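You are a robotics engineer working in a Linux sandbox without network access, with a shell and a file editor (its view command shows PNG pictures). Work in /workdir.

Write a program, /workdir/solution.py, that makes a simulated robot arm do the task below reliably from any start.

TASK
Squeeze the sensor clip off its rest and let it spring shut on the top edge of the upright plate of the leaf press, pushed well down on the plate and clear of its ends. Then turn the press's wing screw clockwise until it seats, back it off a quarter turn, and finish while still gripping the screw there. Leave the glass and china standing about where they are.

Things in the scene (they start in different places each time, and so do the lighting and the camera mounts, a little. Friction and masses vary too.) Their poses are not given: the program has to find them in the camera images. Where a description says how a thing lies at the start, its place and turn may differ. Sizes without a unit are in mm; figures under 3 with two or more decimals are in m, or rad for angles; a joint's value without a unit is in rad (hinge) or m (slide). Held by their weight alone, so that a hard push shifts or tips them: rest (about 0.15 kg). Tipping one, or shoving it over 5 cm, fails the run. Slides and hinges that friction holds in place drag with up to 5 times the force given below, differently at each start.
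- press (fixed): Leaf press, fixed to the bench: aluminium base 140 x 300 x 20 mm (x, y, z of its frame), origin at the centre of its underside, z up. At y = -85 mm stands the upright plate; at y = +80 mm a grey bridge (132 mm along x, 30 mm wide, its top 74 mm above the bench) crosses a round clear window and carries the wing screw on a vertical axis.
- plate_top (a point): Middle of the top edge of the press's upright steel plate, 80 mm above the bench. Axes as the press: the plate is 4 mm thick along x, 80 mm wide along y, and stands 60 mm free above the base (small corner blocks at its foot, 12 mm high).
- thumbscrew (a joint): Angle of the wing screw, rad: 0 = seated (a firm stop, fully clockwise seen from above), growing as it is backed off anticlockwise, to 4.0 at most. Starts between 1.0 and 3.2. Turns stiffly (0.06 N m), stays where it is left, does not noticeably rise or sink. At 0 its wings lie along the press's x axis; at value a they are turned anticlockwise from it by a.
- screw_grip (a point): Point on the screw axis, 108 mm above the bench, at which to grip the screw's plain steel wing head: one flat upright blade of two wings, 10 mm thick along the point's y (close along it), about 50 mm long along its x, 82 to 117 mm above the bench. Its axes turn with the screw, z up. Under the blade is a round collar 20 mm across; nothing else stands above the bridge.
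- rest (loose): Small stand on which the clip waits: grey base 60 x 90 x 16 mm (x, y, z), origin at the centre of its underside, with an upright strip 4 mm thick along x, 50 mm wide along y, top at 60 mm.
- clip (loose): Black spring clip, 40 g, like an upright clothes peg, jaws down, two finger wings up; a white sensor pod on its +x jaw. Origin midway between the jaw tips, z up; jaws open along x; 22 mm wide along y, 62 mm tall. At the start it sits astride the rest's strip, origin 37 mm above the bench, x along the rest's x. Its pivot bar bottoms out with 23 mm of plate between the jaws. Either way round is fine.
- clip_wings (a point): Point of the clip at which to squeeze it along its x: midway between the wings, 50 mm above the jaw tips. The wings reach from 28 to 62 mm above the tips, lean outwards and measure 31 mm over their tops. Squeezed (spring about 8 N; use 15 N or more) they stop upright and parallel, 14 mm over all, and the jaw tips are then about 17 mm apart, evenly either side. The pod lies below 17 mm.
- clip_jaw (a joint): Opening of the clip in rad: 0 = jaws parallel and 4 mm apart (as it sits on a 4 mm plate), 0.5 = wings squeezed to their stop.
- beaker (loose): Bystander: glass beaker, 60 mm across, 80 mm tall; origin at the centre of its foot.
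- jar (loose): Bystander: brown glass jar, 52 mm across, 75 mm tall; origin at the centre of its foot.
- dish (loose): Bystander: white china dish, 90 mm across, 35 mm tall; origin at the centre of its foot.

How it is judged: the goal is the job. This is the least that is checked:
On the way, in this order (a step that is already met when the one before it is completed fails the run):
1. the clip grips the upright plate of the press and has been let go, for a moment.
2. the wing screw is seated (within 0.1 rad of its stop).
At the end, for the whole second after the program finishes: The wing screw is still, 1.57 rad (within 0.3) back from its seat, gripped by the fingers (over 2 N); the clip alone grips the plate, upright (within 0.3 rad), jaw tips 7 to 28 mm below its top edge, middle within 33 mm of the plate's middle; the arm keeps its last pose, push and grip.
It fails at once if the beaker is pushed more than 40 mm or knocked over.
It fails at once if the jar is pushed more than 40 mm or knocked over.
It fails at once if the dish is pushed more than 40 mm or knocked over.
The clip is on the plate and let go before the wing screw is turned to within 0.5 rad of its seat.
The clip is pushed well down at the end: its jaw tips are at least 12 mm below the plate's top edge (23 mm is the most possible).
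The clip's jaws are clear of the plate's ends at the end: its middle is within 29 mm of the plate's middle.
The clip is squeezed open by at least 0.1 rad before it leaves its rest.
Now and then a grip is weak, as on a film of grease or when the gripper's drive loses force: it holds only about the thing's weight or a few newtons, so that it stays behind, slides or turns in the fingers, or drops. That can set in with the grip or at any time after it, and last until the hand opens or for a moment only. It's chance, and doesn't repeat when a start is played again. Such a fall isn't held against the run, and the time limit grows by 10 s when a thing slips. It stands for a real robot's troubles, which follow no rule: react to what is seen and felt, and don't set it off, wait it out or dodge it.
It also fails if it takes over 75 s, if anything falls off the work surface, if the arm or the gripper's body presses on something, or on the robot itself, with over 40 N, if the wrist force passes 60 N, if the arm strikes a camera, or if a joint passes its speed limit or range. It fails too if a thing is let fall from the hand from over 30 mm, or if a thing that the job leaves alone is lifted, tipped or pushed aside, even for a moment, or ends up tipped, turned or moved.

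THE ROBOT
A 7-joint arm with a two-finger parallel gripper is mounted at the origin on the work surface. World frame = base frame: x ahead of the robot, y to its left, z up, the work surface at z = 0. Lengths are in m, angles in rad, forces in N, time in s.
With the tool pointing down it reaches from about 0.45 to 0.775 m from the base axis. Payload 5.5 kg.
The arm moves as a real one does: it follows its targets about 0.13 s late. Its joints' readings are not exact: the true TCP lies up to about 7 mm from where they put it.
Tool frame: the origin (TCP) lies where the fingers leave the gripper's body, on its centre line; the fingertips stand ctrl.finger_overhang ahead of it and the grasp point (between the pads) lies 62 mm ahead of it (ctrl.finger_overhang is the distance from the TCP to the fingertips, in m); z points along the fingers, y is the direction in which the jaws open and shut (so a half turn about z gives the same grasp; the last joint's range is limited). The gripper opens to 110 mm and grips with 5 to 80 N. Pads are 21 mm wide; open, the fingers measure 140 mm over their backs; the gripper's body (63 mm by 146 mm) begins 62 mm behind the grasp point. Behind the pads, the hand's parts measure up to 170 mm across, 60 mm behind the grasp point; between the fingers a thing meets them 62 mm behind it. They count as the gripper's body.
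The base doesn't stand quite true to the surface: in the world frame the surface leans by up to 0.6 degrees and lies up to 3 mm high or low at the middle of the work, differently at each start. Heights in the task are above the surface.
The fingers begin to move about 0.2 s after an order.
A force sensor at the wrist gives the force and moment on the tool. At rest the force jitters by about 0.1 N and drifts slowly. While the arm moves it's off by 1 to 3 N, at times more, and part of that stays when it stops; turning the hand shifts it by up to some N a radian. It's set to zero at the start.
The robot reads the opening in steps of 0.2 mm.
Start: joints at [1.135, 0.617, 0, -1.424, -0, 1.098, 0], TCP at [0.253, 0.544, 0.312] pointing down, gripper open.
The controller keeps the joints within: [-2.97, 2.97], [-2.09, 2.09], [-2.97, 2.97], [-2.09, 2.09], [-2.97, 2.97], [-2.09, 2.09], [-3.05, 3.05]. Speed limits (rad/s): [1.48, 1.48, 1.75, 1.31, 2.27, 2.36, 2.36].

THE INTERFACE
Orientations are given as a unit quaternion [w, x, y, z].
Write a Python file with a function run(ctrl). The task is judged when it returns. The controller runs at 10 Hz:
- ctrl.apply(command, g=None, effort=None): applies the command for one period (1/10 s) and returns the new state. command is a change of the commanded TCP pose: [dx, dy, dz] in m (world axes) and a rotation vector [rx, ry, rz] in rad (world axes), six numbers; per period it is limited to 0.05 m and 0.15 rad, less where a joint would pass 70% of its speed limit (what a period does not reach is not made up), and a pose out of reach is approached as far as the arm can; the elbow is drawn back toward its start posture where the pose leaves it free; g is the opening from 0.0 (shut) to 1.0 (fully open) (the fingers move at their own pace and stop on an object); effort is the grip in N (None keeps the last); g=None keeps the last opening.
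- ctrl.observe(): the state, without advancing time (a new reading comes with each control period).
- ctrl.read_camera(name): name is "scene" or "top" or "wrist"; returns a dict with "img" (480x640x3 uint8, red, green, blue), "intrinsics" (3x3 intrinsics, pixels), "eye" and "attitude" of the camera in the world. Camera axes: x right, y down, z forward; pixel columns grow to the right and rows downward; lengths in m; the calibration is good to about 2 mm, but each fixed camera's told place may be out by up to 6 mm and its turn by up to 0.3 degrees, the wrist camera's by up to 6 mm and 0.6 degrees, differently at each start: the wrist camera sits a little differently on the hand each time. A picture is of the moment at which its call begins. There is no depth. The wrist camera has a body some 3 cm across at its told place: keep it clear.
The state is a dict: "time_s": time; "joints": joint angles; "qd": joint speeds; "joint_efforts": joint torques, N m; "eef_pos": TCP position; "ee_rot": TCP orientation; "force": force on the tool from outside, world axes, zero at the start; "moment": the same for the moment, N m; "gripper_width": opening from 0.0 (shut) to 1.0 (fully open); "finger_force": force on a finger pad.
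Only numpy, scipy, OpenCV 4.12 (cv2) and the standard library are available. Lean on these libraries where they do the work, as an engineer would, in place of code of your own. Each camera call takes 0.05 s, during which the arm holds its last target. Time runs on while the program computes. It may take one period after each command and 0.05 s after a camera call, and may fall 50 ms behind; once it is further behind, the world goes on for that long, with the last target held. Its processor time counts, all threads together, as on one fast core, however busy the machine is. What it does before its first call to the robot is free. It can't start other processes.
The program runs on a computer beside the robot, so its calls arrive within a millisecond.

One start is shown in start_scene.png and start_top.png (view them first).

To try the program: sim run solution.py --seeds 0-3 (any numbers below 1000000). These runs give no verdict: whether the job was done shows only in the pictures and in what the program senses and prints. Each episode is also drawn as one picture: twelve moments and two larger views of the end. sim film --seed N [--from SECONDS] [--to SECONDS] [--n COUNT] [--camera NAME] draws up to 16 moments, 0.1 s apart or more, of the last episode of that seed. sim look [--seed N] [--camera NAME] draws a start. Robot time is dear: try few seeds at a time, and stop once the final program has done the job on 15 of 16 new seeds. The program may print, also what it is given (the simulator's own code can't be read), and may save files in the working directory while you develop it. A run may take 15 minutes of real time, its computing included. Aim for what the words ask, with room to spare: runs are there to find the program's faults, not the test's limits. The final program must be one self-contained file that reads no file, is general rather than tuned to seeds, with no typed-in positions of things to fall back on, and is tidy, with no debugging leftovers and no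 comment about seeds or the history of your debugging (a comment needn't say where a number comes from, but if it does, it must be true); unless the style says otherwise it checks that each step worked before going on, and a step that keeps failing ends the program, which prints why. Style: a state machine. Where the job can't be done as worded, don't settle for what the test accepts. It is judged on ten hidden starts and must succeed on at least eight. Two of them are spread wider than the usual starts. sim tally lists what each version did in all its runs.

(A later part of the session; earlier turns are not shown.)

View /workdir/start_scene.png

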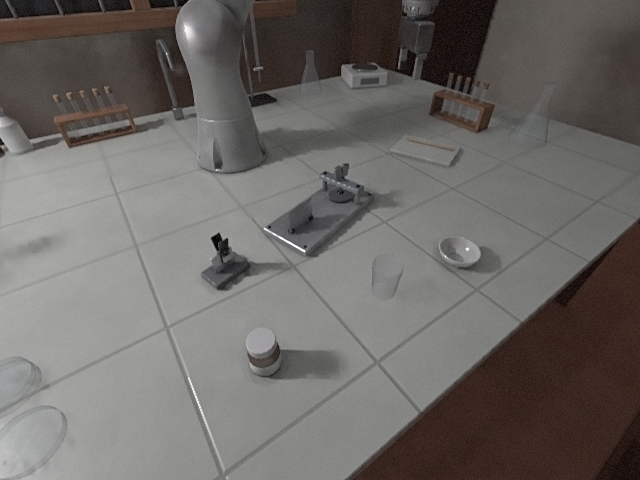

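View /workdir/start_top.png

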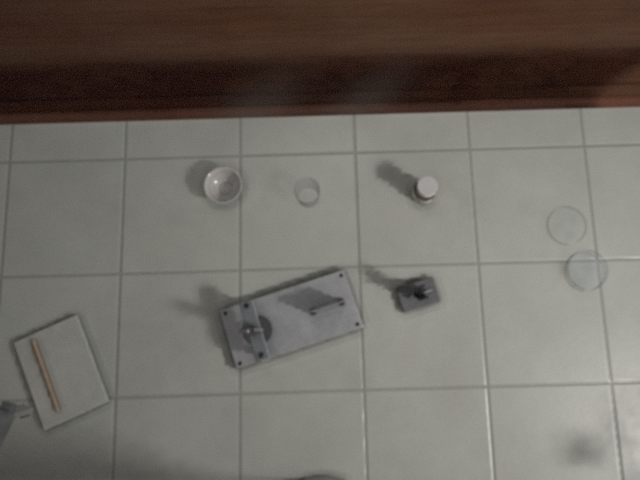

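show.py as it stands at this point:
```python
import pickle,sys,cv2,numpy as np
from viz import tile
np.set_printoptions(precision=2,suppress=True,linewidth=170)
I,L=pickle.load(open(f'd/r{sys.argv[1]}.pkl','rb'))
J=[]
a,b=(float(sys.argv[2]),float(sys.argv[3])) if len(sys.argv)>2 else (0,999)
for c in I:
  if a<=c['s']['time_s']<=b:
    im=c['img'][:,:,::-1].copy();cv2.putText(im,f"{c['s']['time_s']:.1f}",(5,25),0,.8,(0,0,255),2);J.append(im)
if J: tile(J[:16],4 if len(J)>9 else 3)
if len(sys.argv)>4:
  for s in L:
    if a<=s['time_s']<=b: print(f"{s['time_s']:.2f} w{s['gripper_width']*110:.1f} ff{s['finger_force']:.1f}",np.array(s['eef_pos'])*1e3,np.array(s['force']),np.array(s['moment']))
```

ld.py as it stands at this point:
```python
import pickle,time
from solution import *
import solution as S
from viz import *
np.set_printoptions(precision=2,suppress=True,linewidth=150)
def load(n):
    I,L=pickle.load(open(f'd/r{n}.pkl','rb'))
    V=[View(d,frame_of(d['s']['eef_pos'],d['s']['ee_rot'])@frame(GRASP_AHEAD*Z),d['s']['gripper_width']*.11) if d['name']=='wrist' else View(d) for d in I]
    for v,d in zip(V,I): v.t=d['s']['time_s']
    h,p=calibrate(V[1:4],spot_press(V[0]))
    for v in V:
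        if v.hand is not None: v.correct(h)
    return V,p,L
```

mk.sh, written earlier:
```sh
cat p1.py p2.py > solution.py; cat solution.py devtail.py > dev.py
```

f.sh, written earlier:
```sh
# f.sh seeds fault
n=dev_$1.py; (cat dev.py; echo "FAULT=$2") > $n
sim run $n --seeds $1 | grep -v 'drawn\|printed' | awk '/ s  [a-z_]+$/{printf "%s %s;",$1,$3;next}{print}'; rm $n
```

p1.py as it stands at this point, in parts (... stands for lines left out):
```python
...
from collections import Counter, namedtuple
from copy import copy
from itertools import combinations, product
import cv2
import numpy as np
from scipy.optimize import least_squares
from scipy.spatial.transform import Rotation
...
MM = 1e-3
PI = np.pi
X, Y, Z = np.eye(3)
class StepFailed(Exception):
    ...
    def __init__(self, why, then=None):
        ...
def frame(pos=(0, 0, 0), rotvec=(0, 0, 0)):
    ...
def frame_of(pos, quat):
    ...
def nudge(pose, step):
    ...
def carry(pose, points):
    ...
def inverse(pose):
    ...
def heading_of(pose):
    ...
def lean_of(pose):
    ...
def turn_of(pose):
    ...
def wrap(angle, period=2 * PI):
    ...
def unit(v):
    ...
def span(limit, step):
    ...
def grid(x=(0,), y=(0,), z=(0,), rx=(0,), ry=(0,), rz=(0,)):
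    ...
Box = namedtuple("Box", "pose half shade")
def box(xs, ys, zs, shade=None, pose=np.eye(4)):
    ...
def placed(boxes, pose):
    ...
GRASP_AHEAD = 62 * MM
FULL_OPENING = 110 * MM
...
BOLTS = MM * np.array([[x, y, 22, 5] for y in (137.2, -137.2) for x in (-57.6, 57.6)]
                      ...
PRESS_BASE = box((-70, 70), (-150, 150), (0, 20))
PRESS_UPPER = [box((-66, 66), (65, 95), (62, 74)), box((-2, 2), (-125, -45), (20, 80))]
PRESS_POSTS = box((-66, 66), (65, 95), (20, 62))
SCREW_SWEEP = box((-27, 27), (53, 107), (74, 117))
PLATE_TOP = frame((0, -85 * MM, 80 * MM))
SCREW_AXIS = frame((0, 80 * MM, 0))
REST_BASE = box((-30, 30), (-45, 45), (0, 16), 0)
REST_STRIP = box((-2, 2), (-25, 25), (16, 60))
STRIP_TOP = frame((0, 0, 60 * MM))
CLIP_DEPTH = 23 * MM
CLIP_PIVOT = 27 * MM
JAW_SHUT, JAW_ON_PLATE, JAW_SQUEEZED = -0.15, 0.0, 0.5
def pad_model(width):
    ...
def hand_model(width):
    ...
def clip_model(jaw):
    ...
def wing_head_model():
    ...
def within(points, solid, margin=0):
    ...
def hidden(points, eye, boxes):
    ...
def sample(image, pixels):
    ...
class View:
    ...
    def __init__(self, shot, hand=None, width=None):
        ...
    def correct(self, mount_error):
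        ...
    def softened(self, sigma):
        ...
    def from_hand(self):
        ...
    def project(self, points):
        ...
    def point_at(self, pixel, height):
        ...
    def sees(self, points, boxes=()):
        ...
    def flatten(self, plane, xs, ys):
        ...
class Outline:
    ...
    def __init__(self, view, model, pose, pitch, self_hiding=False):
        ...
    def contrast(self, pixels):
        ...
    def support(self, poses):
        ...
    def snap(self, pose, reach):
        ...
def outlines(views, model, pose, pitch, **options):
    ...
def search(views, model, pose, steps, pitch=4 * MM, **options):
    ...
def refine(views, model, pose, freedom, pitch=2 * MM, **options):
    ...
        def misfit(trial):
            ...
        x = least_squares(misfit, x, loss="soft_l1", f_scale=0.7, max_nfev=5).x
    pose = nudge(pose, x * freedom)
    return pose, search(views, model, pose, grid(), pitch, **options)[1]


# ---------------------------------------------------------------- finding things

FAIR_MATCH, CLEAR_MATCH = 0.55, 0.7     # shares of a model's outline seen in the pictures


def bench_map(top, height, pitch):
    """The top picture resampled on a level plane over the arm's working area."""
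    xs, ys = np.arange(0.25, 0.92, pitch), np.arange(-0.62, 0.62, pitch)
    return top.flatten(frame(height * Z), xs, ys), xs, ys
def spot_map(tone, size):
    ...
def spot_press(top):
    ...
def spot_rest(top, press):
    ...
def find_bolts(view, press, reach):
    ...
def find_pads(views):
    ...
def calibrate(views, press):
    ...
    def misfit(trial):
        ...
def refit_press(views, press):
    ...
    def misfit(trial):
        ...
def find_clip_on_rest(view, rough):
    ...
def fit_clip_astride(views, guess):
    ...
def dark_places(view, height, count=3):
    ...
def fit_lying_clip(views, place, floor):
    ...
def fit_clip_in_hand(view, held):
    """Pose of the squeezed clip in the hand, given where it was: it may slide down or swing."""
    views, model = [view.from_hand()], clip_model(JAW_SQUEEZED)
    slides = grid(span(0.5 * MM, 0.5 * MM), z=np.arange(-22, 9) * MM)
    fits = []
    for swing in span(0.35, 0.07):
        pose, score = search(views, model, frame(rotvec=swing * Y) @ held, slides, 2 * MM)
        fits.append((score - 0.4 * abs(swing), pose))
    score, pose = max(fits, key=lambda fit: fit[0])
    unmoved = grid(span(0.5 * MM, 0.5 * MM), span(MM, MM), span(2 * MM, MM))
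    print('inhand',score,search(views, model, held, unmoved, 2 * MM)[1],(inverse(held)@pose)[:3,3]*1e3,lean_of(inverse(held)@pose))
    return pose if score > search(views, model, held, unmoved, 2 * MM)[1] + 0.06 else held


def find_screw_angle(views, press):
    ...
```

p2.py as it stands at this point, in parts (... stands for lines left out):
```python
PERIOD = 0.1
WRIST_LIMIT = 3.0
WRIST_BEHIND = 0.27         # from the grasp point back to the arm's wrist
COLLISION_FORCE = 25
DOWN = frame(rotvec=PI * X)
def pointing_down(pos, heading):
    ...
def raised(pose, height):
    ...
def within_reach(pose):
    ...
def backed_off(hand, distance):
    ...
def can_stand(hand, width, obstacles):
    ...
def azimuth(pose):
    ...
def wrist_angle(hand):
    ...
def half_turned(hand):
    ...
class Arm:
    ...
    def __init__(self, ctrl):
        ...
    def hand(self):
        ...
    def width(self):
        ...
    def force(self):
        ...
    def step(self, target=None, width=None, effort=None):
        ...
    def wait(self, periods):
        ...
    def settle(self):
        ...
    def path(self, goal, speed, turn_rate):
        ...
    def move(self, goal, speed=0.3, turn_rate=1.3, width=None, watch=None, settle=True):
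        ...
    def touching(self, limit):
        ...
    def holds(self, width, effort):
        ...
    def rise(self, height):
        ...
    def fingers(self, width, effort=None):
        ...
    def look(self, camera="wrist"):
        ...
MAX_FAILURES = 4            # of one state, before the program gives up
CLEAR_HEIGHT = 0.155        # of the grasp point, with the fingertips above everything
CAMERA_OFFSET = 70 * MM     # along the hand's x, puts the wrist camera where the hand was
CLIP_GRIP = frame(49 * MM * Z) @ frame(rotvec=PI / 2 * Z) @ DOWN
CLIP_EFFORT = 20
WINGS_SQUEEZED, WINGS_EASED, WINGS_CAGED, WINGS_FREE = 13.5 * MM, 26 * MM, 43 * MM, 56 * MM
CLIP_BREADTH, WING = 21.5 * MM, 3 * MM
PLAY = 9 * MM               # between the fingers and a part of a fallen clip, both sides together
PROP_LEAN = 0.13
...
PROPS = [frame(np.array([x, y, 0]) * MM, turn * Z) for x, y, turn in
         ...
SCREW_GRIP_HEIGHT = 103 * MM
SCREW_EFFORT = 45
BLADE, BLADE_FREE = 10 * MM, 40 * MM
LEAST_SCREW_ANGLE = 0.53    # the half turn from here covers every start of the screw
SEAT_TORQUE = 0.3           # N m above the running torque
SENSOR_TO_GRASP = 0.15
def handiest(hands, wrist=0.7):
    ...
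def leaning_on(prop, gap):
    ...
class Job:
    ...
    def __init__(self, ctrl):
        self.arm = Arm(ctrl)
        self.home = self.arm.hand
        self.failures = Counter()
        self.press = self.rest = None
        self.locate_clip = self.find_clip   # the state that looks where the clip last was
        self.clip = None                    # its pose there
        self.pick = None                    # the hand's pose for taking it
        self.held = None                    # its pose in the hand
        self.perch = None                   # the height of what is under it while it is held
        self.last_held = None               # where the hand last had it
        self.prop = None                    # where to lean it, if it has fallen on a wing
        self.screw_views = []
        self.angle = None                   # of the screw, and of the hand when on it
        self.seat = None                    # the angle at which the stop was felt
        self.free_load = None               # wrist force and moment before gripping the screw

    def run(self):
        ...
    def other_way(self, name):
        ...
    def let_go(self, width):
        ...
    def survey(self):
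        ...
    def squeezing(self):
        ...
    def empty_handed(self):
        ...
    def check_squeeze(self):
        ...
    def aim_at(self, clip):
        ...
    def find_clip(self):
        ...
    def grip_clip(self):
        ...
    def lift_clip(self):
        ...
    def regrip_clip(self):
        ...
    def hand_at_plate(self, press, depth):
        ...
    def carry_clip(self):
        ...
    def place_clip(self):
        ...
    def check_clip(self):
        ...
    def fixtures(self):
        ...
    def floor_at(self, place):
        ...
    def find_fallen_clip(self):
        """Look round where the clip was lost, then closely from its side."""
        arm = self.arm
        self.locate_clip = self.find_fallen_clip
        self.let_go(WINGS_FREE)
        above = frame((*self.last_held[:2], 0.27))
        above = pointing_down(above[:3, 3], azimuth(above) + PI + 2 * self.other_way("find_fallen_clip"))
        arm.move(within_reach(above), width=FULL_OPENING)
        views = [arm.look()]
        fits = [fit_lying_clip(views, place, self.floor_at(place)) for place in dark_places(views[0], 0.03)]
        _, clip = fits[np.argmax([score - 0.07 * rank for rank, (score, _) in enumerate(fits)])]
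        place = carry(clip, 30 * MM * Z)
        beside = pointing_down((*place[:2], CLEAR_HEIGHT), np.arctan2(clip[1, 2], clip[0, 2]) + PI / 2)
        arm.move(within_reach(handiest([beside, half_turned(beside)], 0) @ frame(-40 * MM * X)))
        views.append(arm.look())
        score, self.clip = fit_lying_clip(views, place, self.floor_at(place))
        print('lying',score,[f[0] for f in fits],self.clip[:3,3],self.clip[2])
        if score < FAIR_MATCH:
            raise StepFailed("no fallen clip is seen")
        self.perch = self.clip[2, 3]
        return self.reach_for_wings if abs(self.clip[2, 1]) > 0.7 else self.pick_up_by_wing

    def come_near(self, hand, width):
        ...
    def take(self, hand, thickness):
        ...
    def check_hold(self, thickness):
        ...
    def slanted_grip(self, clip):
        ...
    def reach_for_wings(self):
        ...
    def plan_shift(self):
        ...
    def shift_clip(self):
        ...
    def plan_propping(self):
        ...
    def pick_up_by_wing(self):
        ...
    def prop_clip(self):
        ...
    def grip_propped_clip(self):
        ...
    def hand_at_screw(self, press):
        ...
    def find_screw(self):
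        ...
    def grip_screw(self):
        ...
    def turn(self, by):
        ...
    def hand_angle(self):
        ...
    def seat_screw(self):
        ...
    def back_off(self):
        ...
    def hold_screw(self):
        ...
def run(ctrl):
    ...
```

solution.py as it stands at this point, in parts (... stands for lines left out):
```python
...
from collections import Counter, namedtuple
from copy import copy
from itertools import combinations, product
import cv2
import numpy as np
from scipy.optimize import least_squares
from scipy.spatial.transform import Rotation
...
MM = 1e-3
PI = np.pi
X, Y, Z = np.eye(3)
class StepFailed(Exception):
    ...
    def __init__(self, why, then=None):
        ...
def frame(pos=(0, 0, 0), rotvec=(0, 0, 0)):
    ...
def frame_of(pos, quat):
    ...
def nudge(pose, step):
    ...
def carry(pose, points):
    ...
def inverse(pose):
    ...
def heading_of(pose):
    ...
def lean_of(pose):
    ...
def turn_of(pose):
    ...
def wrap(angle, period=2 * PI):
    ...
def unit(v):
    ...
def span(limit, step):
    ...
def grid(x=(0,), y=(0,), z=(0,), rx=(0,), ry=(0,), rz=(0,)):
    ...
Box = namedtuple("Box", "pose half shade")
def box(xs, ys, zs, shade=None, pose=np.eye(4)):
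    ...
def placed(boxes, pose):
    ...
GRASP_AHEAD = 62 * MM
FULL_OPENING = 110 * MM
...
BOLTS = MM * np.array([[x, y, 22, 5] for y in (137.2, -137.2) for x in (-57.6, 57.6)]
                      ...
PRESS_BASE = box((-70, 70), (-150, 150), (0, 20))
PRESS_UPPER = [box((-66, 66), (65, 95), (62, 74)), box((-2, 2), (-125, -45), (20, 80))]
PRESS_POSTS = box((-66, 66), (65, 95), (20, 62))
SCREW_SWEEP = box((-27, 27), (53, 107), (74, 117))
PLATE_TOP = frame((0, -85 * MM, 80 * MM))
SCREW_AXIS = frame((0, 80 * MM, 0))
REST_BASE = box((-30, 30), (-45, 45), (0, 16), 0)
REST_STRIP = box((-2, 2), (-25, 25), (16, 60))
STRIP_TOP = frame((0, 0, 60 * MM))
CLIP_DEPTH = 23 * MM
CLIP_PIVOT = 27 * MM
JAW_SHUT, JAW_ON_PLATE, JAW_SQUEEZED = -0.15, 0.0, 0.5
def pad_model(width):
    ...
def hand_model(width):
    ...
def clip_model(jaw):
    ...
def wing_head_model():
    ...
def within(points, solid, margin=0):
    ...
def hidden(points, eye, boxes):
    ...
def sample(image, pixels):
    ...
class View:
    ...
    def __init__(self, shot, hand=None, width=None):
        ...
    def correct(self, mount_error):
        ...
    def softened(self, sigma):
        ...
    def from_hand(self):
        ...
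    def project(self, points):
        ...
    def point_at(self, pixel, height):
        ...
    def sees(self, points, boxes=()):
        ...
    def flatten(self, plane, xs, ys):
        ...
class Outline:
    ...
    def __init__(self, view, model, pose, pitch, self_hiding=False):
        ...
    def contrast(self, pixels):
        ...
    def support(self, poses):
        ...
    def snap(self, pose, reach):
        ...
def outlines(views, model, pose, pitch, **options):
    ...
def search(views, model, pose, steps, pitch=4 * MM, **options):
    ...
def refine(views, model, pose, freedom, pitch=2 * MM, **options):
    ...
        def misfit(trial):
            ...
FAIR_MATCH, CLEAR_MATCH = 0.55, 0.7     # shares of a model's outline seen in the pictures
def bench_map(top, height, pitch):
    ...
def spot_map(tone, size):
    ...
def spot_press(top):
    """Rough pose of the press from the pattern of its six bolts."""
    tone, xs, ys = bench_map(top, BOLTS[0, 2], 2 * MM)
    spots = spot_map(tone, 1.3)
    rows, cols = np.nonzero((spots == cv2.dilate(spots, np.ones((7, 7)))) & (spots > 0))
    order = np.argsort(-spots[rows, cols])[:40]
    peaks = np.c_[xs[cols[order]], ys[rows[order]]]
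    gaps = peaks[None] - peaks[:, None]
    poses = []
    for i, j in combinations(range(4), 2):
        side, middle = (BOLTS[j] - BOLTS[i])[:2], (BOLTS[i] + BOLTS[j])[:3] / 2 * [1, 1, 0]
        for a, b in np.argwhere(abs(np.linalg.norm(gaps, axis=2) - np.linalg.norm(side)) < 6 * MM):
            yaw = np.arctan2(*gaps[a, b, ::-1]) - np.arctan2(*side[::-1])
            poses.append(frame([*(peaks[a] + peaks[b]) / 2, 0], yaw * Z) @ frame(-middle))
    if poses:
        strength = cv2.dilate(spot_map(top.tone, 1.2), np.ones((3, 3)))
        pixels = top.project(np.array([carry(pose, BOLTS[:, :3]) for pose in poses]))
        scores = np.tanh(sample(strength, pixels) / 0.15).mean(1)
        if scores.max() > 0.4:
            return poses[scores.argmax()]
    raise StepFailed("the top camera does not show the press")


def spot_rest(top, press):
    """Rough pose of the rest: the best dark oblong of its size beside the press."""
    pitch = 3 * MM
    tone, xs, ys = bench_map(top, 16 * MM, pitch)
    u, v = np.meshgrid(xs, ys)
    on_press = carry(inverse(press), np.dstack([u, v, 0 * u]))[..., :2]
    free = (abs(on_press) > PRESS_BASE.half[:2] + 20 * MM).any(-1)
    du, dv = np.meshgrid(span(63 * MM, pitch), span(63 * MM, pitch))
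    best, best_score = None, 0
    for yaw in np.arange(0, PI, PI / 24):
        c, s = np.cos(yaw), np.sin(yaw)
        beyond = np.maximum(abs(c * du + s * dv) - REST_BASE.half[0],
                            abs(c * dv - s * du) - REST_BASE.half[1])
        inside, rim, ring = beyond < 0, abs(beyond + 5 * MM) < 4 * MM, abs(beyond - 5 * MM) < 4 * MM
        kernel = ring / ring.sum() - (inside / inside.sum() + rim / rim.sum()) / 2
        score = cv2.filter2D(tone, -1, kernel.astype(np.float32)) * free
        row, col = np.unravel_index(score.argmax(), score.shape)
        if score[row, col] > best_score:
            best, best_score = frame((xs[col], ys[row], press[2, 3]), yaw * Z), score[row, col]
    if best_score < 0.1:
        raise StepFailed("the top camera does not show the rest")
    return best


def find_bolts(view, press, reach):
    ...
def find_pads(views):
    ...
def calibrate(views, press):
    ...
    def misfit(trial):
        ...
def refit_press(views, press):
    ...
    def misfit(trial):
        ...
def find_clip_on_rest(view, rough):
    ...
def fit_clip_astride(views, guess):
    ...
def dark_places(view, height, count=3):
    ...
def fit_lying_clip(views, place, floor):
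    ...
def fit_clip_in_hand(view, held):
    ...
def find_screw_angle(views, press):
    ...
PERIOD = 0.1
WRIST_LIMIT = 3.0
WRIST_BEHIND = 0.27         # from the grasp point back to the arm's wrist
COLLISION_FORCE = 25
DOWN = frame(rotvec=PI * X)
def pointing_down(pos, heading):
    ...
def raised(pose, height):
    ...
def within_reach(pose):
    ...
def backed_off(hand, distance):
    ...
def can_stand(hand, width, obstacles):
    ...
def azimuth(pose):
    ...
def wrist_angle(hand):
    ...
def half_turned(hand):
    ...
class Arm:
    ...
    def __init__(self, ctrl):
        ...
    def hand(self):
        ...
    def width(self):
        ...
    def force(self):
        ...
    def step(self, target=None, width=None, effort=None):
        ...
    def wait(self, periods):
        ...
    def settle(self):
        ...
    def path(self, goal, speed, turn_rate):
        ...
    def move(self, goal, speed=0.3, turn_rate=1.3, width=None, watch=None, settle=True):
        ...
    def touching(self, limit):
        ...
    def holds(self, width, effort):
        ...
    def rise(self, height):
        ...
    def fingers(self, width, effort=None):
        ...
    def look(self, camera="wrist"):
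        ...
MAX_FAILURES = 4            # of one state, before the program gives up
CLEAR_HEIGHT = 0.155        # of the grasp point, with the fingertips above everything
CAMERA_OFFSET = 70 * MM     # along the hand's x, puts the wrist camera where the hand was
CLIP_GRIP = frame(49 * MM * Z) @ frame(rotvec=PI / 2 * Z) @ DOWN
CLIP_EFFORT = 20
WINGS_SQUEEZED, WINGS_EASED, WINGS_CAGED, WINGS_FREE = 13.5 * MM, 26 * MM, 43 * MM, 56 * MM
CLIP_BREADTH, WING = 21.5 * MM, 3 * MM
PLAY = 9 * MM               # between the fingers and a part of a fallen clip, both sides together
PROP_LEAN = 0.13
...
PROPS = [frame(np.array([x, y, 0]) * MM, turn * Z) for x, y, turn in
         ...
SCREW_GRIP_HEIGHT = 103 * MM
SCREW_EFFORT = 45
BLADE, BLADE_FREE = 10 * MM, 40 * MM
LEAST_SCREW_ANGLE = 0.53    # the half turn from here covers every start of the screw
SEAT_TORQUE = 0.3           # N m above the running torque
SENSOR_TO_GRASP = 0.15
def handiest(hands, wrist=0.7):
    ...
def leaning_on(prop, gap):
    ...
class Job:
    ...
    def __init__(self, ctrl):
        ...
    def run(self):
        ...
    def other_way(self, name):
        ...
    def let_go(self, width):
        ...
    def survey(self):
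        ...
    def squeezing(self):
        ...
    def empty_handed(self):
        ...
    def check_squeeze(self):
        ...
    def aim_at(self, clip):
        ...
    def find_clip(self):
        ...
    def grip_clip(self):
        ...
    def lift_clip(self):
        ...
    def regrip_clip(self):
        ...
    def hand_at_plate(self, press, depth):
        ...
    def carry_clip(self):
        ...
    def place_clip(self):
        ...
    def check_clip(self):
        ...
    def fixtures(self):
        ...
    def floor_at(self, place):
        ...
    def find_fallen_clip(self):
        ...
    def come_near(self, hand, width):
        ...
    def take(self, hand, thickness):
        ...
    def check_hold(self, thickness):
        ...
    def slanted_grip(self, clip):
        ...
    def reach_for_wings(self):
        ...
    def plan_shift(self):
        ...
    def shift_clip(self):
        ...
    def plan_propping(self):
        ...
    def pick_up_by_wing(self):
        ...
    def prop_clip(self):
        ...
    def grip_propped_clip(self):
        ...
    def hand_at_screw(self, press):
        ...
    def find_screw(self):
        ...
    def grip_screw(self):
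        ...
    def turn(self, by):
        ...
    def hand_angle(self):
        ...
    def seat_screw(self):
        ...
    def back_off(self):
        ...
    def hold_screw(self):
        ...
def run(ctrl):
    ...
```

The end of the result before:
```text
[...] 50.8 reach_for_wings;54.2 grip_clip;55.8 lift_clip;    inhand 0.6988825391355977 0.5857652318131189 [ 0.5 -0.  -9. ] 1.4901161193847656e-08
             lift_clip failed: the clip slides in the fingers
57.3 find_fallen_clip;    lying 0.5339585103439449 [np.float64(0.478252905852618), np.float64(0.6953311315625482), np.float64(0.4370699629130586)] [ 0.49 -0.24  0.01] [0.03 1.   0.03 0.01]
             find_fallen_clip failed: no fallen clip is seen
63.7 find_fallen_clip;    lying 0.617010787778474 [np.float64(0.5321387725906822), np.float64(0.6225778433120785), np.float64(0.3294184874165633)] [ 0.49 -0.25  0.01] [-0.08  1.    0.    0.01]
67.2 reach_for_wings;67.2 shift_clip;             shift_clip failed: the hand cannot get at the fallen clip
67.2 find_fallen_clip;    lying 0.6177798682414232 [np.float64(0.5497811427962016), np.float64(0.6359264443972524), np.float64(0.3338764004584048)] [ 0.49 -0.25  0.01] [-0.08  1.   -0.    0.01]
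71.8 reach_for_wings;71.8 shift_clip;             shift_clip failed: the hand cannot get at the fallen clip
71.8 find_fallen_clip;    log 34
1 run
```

```bash
cd /workdir; python3 show.py 34 12 57; cat > t12.py <<'E'
from ld import *
def why(hand,width,obstacles):
    r=np.hypot(*carry(hand, -WRIST_BEHIND * Z)[:2]);o=[round(r,2),round(wrist_angle(hand),1)]
    parts = hand_model(width)[:2] + [box((-32, 32), (-85, 85), (-130, -60)),box((-90, -50), (-30, 15), (-145, -105)),box((-55, 55), (-55, 55), (-260, -160))]
    for i,b in enumerate(parts):
        P=carry(hand @ b.pose, grid(*(np.linspace(-h, h, int(h / (3 * MM)) + 2) for h in b.half))[:, :3])
        o+=[f'{i}x{j}' for j,s in enumerate(obstacles) if within(P,s,.001).any()]
    return ' '.join(map(str,o))
for n in (33,):
    V,p,L=load(n);J=Job.__new__(Job);J.press=p;J.rest=find_clip_on_rest(V[4],spot_rest(V[0],p))[0]
    W=V[7:9];F=[fit_lying_clip(W,pl,J.floor_at(pl)) for pl in dark_places(W[0],.03)];s,c=max(F,key=lambda f:f[0]);print(n,s,(inverse(p)@c)[:3,3]*1e3,c[:3,2],c[2,3]-p[2,3])
    for up, slant, turn in product((8 * MM, 11 * MM), (0.8, 1.), (1, -1)):
        print(up,slant,why(c@frame(46 * MM * Z + up * Y, -slant * X) @ frame(rotvec=turn * PI / 2 * Z) @ DOWN,.047,J.fixtures()))
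    for side, turn in product((1, -1), repeat=2):
        print(why(c@frame(CLIP_PIVOT * Z, side * (0.25 - JAW_SHUT / 2) * Y)@ frame(np.array([side * 4.8, 13, 32]) * MM, PI / 2 * X) @ frame(rotvec=turn * PI / 2 * Z),.012,J.fixtures()))
E
python3 t12.py
```

View /workdir/m.png

```text
33 0.7762063605500334 [ 101.31 -198.59   10.23] [-0.26  0.97 -0.03] 0.012525831207582347
0.008 0.8 0.42 -2.3 0x0 2x5 3x5
0.008 0.8 0.42 0.8 1x0 2x5
0.008 1.0 0.43 -2.3 0x0 2x5 3x5
0.008 1.0 0.43 0.8 1x0 2x5
0.011 0.8 0.42 -2.3 2x5 3x5
0.011 0.8 0.42 0.8 2x5
0.011 1.0 0.43 -2.3 2x5 3x5
0.011 1.0 0.43 0.8 2x5
0.49 0.5 0x1
0.49 -2.6 1x1
0.52 1.2 1x1
0.52 -1.9 0x1
```

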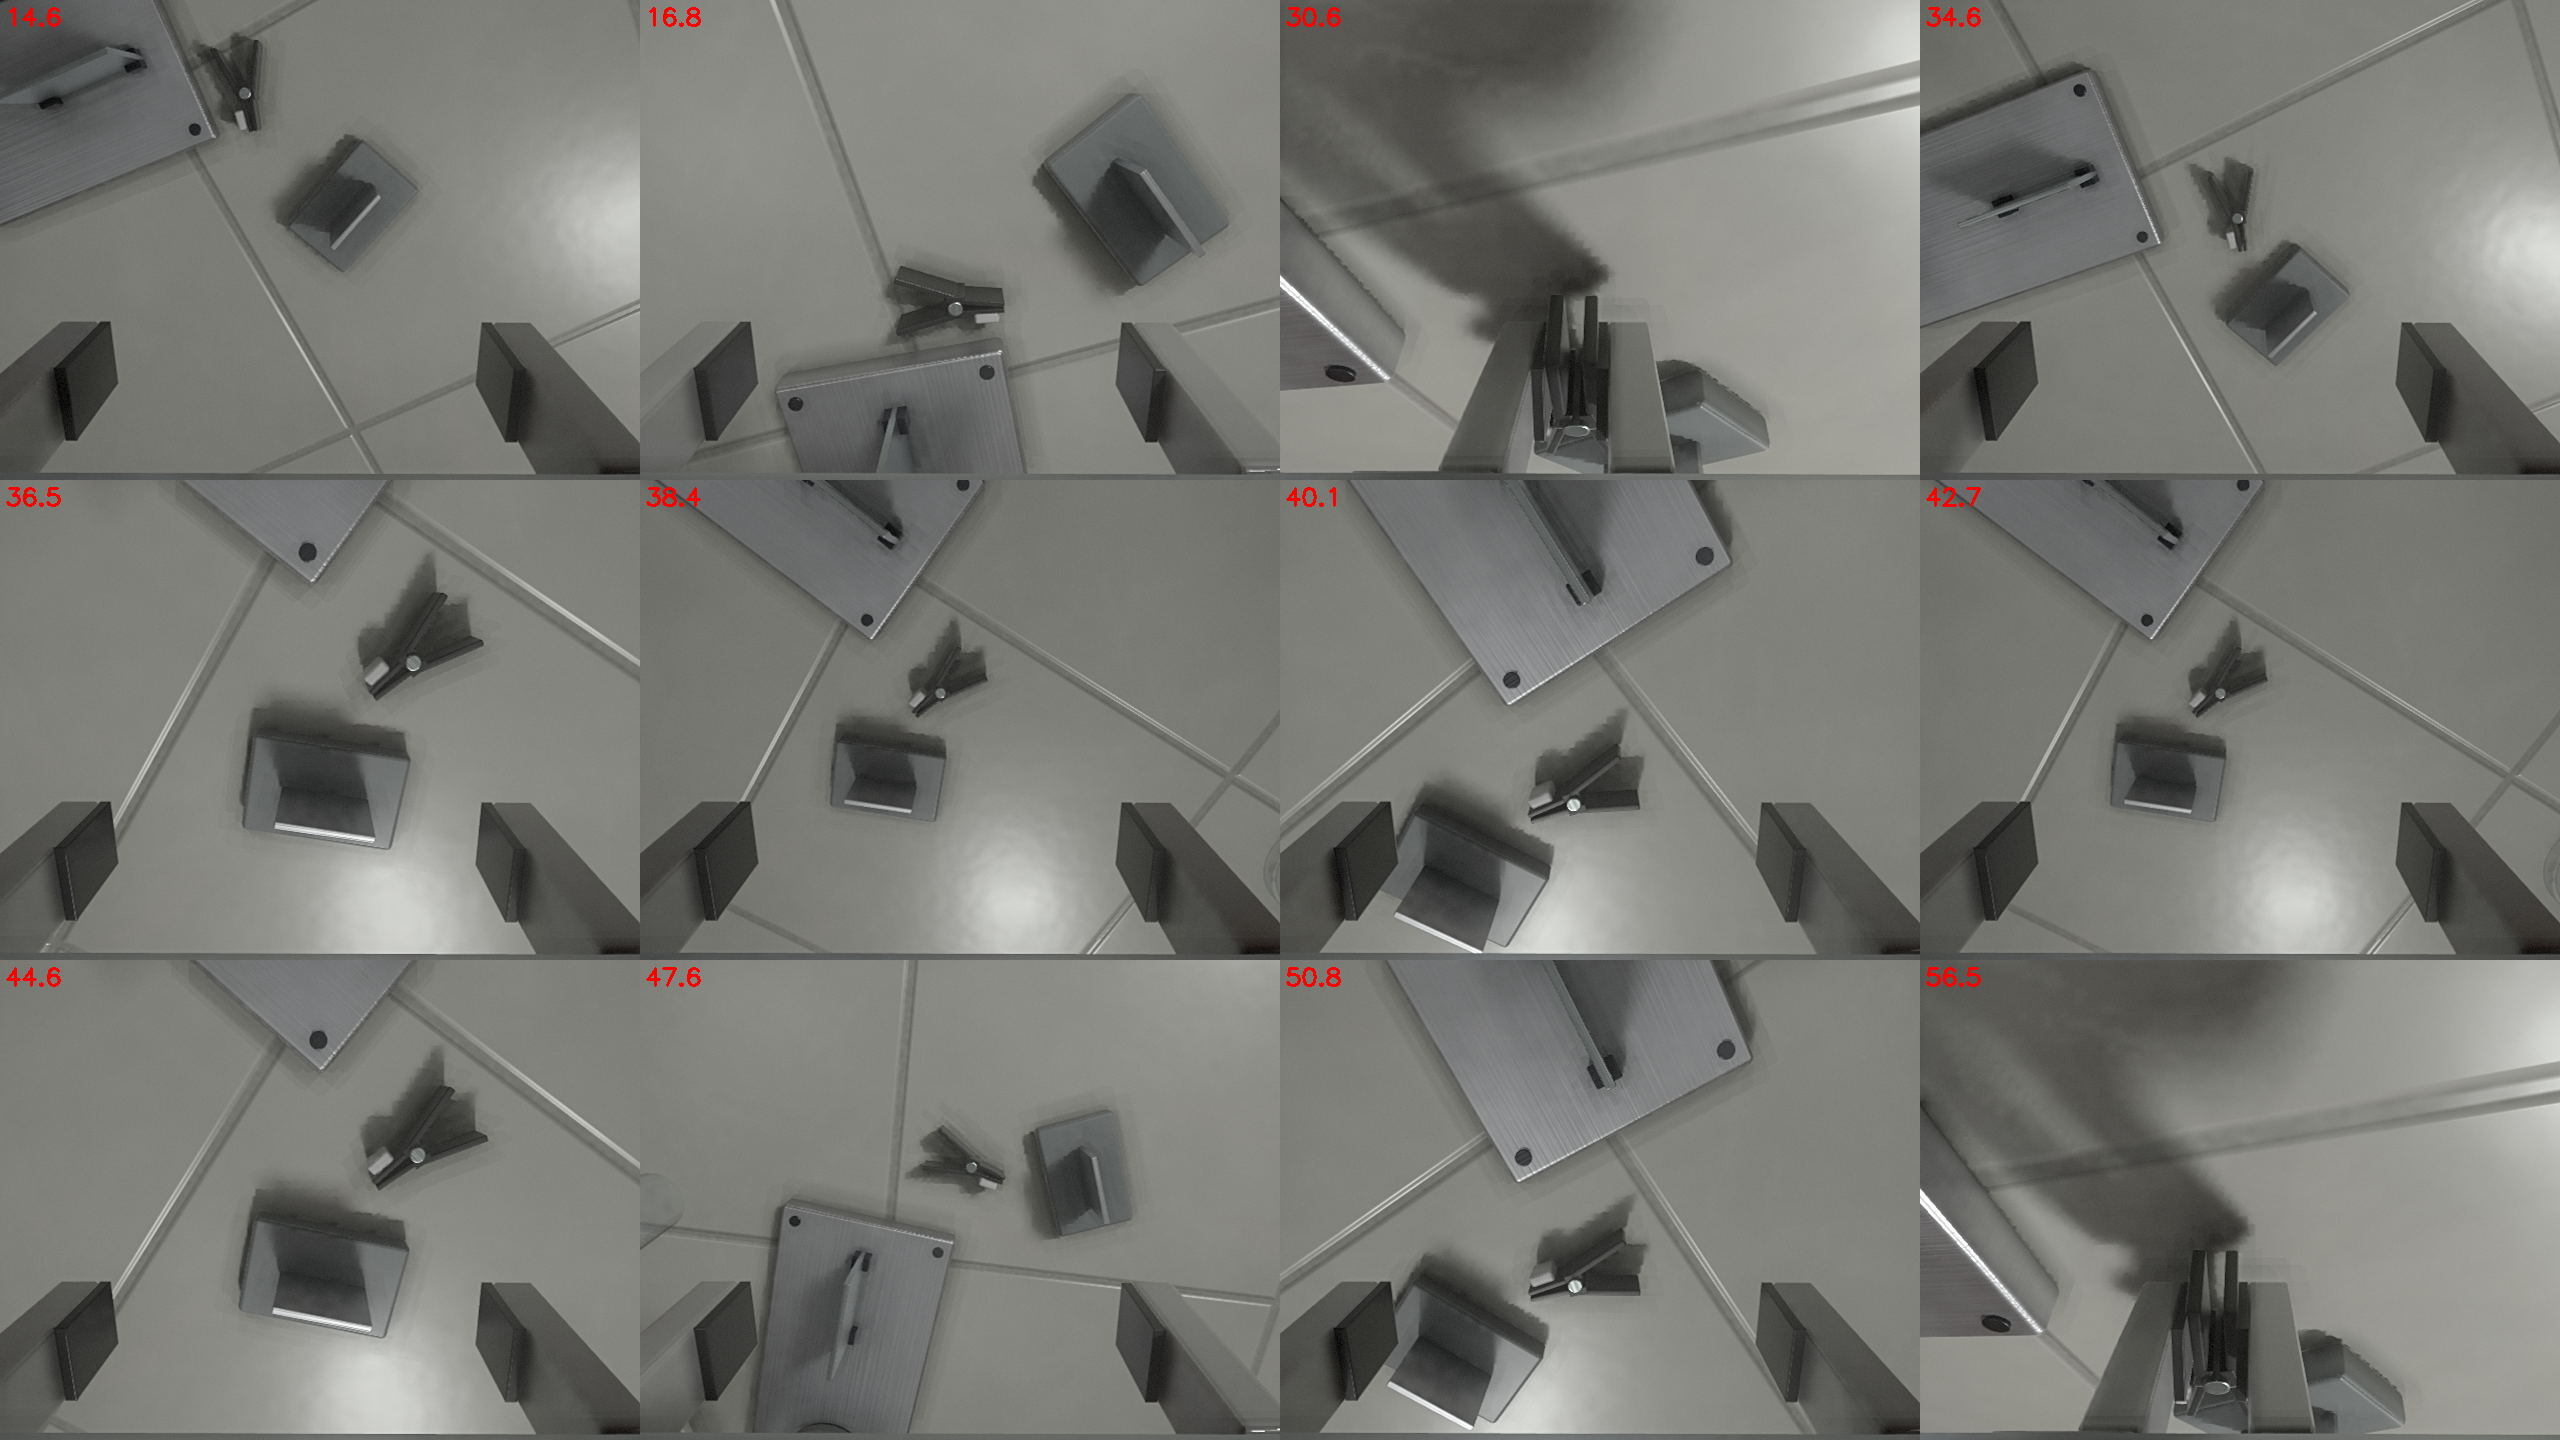

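```bash
cd /workdir; python3 - <<'E'
s=open('p1.py').read()
s=s.replace('''    views, model = [view.from_hand()], clip_model(JAW_SQUEEZED)
''','''    if lean_of(held) < PI - 0.45:       # held at a slant, too much of it is hidden
        return held
    views, model = [view.from_hand()], clip_model(JAW_SQUEEZED)
''')
s=s.replace("FAIR_MATCH, CLEAR_MATCH = 0.55, 0.7 ","FAIR_MATCH, CLEAR_MATCH = 0.5, 0.7  ")
open('p1.py','w').write(s)
s=open('p2.py').read()
a=s.index("        _, clip = fits[np.argmax(");b=s.index("        beside = pointing_down(")
s=s[:a]+'''        places = [carry(clip, 30 * MM * Z) for _, clip in fits]
        doubts = [0.07 * rank + 0.2 * sum(np.linalg.norm(place - old) < 30 * MM for old in self.searched)
                  for rank, place in enumerate(places)]
        best = np.argmax([score - doubt for (score, _), doubt in zip(fits, doubts)])
        clip, place = fits[best][1], places[best]
'''+s[b:]
s=s.replace('''            raise StepFailed("no fallen clip is seen")''','''            self.searched.append(place)
            raise StepFailed("no fallen clip is seen")''')
s=s.replace('''        self.prop = None  ''','''        self.searched = []                  # places where it has been looked for in vain
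        self.prop = None  ''')
open('p2.py','w').write(s)
E
sh mk.sh;  sh f.sh 16 "[('carry_clip',2,'drop')]"; sh f.sh 17 "[('lift_clip',2,'drive'),('back_off',8,'weak')]"; sh f.sh 18 "[('lift_clip',10,'drive'),('place_clip',8,'drive')]"
```

```text
seed 16: ran (59.37 s, 4.17 s of it while the program computed)
  peaks (forces smoothed over 0.04 s; joint_speed as a share of its limit): {'wrist_N': 10.08, 'joint_speed': 0.7}
0.0 survey;5.3 find_clip;    clip 0.7869791785678155 [-0.45  0.49  0.43] 0.009677102930505764 [ 0.42 -0.25  0.04]
10.2 grip_clip;12.0 lift_clip;    inhand 0.6992774394666369 0.7507233757039806 [ 0. -0.  0.] 0.0
13.4 carry_clip;       INJECT ('carry_clip', 2, 'drop')
             carry_clip failed: the clip has dropped on the way
14.4 find_fallen_clip;    lying 0.5833550604917811 [np.float64(0.6292805775363276), np.float64(0.42588429812662537), np.float64(0.4336926627210975)] [ 0.52 -0.21  0.01] [-0.05  1.    0.07  0.01]
19.4 reach_for_wings;19.4 shift_clip;    shift 0.04 0 3.141592653589793
28.3 reach_for_wings;31.1 grip_clip;32.7 lift_clip;34.7 carry_clip;37.5 place_clip;    push False 0.013815124259531852 24.557080968726503
40.9 check_clip;             clip 23 mm deep, +6 mm along, leaning 0.01 rad 0.8144196289634161
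46.9 find_screw;50.4 grip_screw;52.4 seat_screw;             seat felt at -0.02 rad, 0.96 N m
55.4 back_off;57.4 hold_screw;    Done: the clip is on the plate and the screw is a quarter turn off its seat.
    log 35
1 run
seed 17: ran (40.16 s, 2.71 s of it while the program computed)
  peaks (forces smoothed over 0.04 s; joint_speed as a share of its limit): {'wrist_N': 12.2, 'joint_speed': 0.63}
0.0 survey;4.2 find_clip;    clip 0.7148803384150842 [-1.42 -1.39 -0.69] 0.015850344443585403 [ 0.41 -0.33  0.03]
9.7 grip_clip;11.3 lift_clip;       INJECT ('lift_clip', 2, 'drive')
             lift_clip failed: the grip is too weak to keep the clip open
11.8 regrip_clip;    inhand 0.5968199057857178 0.5968199057857178 [ 0.  0. -2.] 0.0
13.5 lift_clip;    inhand 0.5690381028067784 0.5690381028067784 [ 0.  0. -2.] 0.0
14.9 carry_clip;16.8 place_clip;    inhand 0.64462196300381 0.6342495098536267 [ 0.   -3.85 -5.87] 0.06999999999999826
    push False 0.013950190208851299 23.5042298060223
20.3 check_clip;             clip 22 mm deep, +0 mm along, leaning 0.01 rad 0.7710039964638441
22.9 find_screw;26.9 grip_screw;28.8 seat_screw;             seat felt at -0.01 rad, 0.44 N m
32.1 back_off;       INJECT ('back_off', 8, 'weak')
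             back_off failed: the grip on the screw is weak
32.9 find_screw;34.8 grip_screw;36.8 back_off;38.2 hold_screw;    Done: the clip is on the plate and the screw is a quarter turn off its seat.
    log 36
1 run
seed 18: ran (42.36 s, 1.76 s of it while the program computed)
  peaks (forces smoothed over 0.04 s; joint_speed as a share of its limit): {'wrist_N': 19.25, 'joint_speed': 0.62}
0.0 survey;4.6 find_clip;    clip 0.8171606514674922 [-0.28  0.38  0.64] 0.014309007836948953 [ 0.59 -0.28  0.04]
8.6 grip_clip;10.3 lift_clip;    inhand 0.6360843069790565 0.638399130725789 [ 0. -0.  3.] 0.0
       INJECT ('lift_clip', 10, 'drive')
             lift_clip failed: the grip is too weak to keep the clip open
11.6 regrip_clip;    inhand 0.5949953552104162 0.6144363356729059 [ 0.   -3.36  1.12] 0.06999999999999985
13.9 lift_clip;    inhand 0.6061230320025504 0.6227288043402538 [ 0.   -3.36  1.12] 0.06999999999999985
15.2 carry_clip;16.6 place_clip;    inhand 0.6449261986455733 0.6583545111256692 [ 0. -0.  3.] 0.0
       INJECT ('place_clip', 8, 'drive')
             place_clip failed: the grip is too weak to keep the clip open
17.8 regrip_clip;    inhand 0.64141001004539 0.6378615167335404 [ 0. -0.  6.] 0.0
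19.5 lift_clip;    inhand 0.6425369351194709 0.6160617826101084 [ 0. -0.  6.] 0.0
20.7 carry_clip;21.1 place_clip;    inhand 0.6075633785565696 0.6272124424181598 [ 0. -0.  6.] 0.0
    push False 0.0139503917251751 27.957179370446923
24.9 check_clip;             clip 23 mm deep, +2 mm along, leaning 0.01 rad 0.8994716200624483
27.6 find_screw;31.8 grip_screw;34.6 seat_screw;             seat felt at -0.02 rad, 0.90 N m
38.4 back_off;40.4 hold_screw;    Done: the clip is on the plate and the screw is a quarter turn off its seat.
    log 37
1 run
```

```bash
cd /workdir; for s in $(seq 100 139); do sim look --seed $s --camera top; done | awk '{print $2}' > looks.txt; cat > t13.py <<'E'
from ld import *
import inspect
src=inspect.getsource(S.spot_rest).replace("        row, col =","        S.M=score if yaw==0 else np.maximum(S.M,score)\n        row, col =");S.S=S;exec(src,S.__dict__)
src=inspect.getsource(S.spot_press).replace("        if scores.max()","        S.P=(scores,np.array(poses))\n        if scores.max()");exec(src,S.__dict__)
T=pickle.load(open('d/e0.pkl','rb'))['top'];I=[]
for f in open('looks.txt').read().split():
    im=cv2.imread(f);v=View(dict(T,img=im[:,:,::-1].copy()))
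    p=S.spot_press(v);r=S.spot_rest(v,p);M=S.M.copy();b=M.max();i,j=np.unravel_index(M.argmax(),M.shape);cv2.circle(M,(int(j),int(i)),22,0,-1)
    sc,P=S.P;o=abs(P-p).max((1,2))>.15
    print(f"{sc.max():.2f} {sc[o].max():.2f} | {b:.2f} {M.max():.2f}",p[:2,3],round(heading_of(p),2),r[:2,3])
    for q in v.project(carry(p,BOLTS[:,:3])): cv2.circle(im,tuple(q.round().astype(int)),4,(0,0,255))
    cv2.circle(im,tuple(v.project(r[:3,3]).round().astype(int)),25,(0,255,0))
    I.append(cv2.resize(im[120:410,130:530],None,fx=.6,fy=.6,interpolation=cv2.INTER_AREA))
tile(I,8)
E
python3 t13.py
```

View /workdir/m.png

```text
0.76 0.53 | 0.25 0.11 [0.5 0.1] -0.3 [ 0.48 -0.23]
0.89 0.59 | 0.31 0.16 [ 0.65 -0.03] 0.04 [ 0.51 -0.15]
0.83 0.54 | 0.23 0.17 [0.62 0.17] -0.12 [ 0.54 -0.26]
0.88 0.59 | 0.36 0.20 [ 0.58 -0.03] 0.26 [ 0.49 -0.4 ]
0.85 0.57 | 0.27 0.13 [0.55 0.08] -0.27 [ 0.59 -0.16]
0.84 0.55 | 0.28 0.21 [0.55 0.11] -0.02 [ 0.47 -0.26]
0.89 0.57 | 0.34 0.09 [0.54 0.09] -0.0 [ 0.56 -0.22]
0.87 0.58 | 0.27 0.19 [ 0.55 -0.04] 0.16 [ 0.48 -0.27]
0.84 0.59 | 0.28 0.19 [0.51 0.01] -0.14 [ 0.47 -0.36]
0.90 0.60 | 0.31 0.12 [0.48 0.09] -0.14 [ 0.58 -0.21]
0.86 0.58 | 0.28 0.14 [0.57 0.11] 0.0 [ 0.53 -0.16]
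0.85 0.60 | 0.30 0.21 [ 0.6  -0.07] 0.11 [ 0.45 -0.36]
0.86 0.58 | 0.28 0.20 [0.55 0.05] -0.35 [ 0.48 -0.25]
0.82 0.54 | 0.26 0.18 [0.58 0.01] 0.07 [ 0.63 -0.21]
0.78 0.57 | 0.29 0.13 [ 0.68 -0.1 ] 0.12 [ 0.43 -0.37]
0.75 0.53 | 0.33 0.17 [0.51 0.05] 0.24 [ 0.51 -0.42]
0.78 0.54 | 0.23 0.09 [0.59 0.08] 0.33 [ 0.5  -0.16]
0.84 0.55 | 0.34 0.23 [ 0.52 -0.12] -0.1 [ 0.56 -0.4 ]
0.82 0.54 | 0.28 0.20 [0.53 0.11] -0.18 [ 0.59 -0.4 ]
0.83 0.59 | 0.31 0.21 [0.68 0.05] -0.26 [ 0.54 -0.21]
0.90 0.59 | 0.31 0.19 [0.47 0.09] 0.11 [ 0.51 -0.2 ]
0.76 0.55 | 0.26 0.14 [0.49 0.02] 0.06 [ 0.42 -0.3 ]
0.71 0.47 | 0.24 0.18 [ 0.54 -0.04] -0.19 [ 0.67 -0.28]
0.86 0.56 | 0.25 0.12 [ 0.44 -0.12] -0.23 [ 0.59 -0.22]
0.88 0.58 | 0.24 0.12 [0.64 0.16] 0.17 [ 0.61 -0.28]
0.76 0.51 | 0.23 0.13 [0.64 0.07] -0.21 [ 0.58 -0.25]
0.85 0.56 | 0.27 0.17 [0.6  0.05] 0.35 [ 0.59 -0.23]
0.80 0.55 | 0.25 0.09 [0.57 0.09] 0.28 [ 0.43 -0.25]
0.86 0.58 | 0.31 0.16 [0.67 0.1 ] -0.07 [ 0.43 -0.29]
0.89 0.59 | 0.31 0.18 [ 0.49 -0.08] 0.29 [ 0.54 -0.36]
0.60 0.34 | 0.34 0.17 [ 0.62 -0.06] -0.09 [ 0.55 -0.3 ]
0.86 0.56 | 0.29 0.13 [0.48 0.06] -0.26 [ 0.52 -0.19]
0.87 0.59 | 0.32 0.10 [0.57 0.05] 0.28 [ 0.48 -0.36]
0.72 0.46 | 0.36 0.14 [0.44 0.07] 0.06 [ 0.41 -0.26]
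0.88 0.58 | 0.26 0.18 [ 0.64 -0.05] 0.19 [ 0.52 -0.24]
0.76 0.55 | 0.32 0.12 [0.55 0.09] 0.34 [ 0.45 -0.3 ]
0.76 0.58 | 0.28 0.15 [0.61 0.08] -0.09 [ 0.58 -0.21]
0.84 0.57 | 0.30 0.14 [ 0.67 -0.1 ] 0.1 [ 0.54 -0.31]
0.80 0.54 | 0.22 0.14 [0.48 0.08] 0.32 [ 0.5  -0.33]
0.83 0.57 | 0.30 0.21 [0.58 0.01] -0.34 [ 0.45 -0.18]
```

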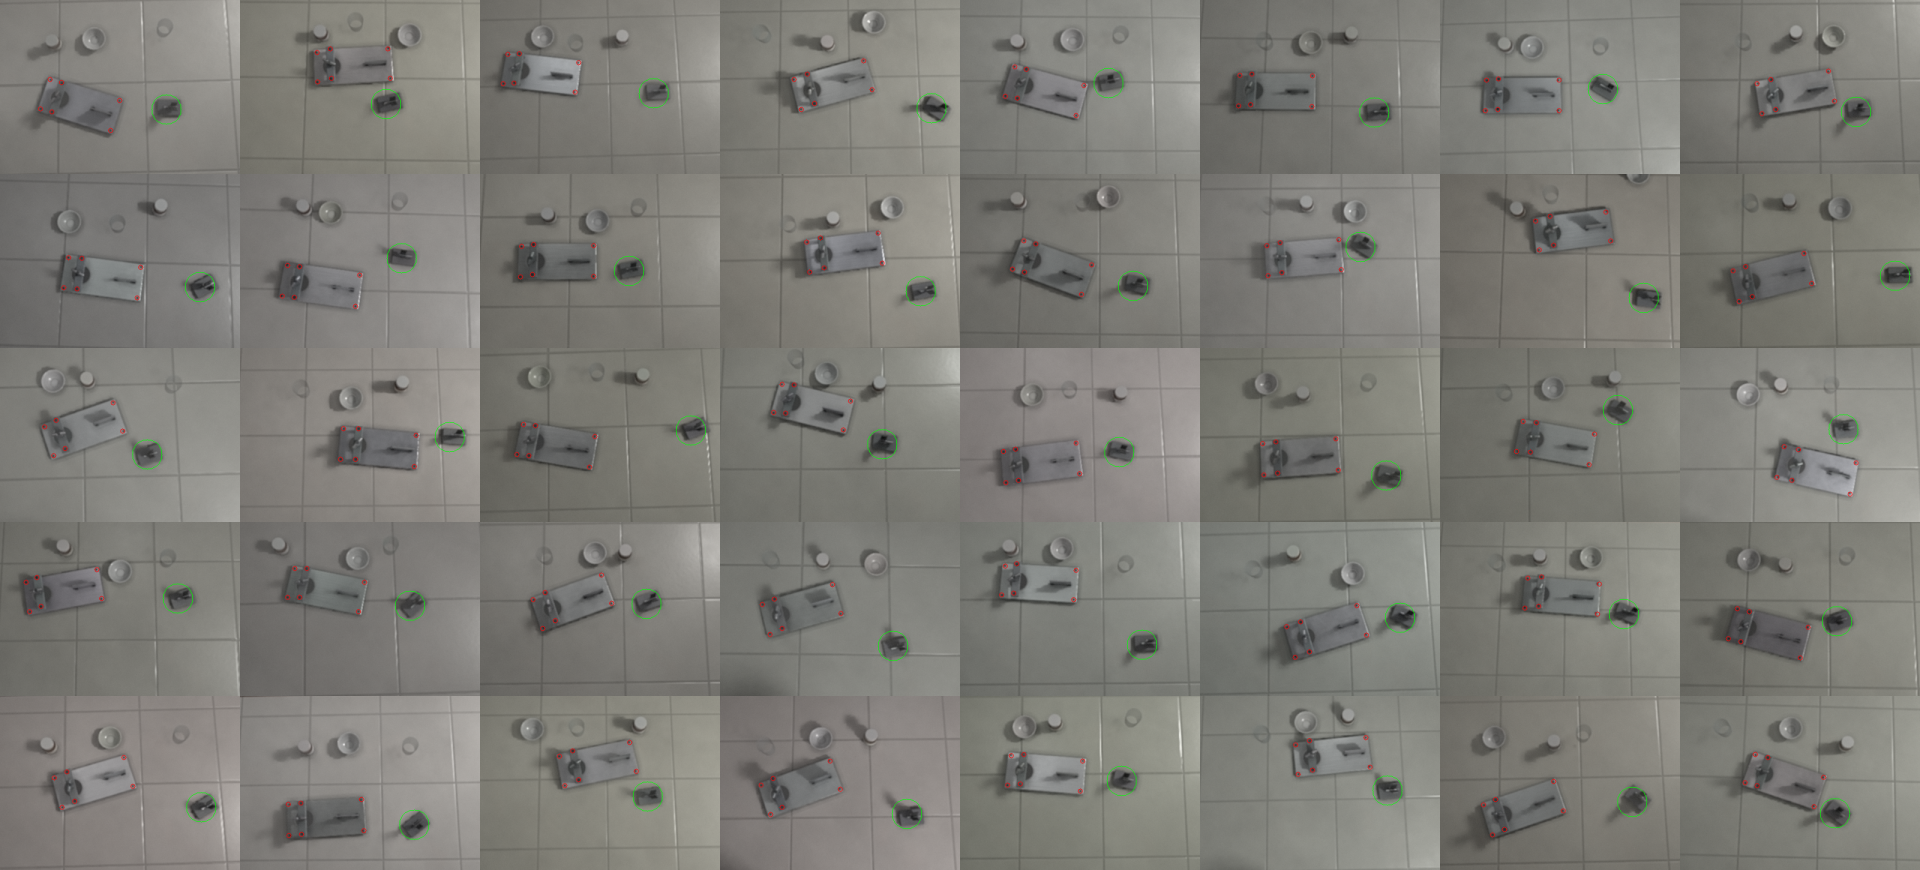

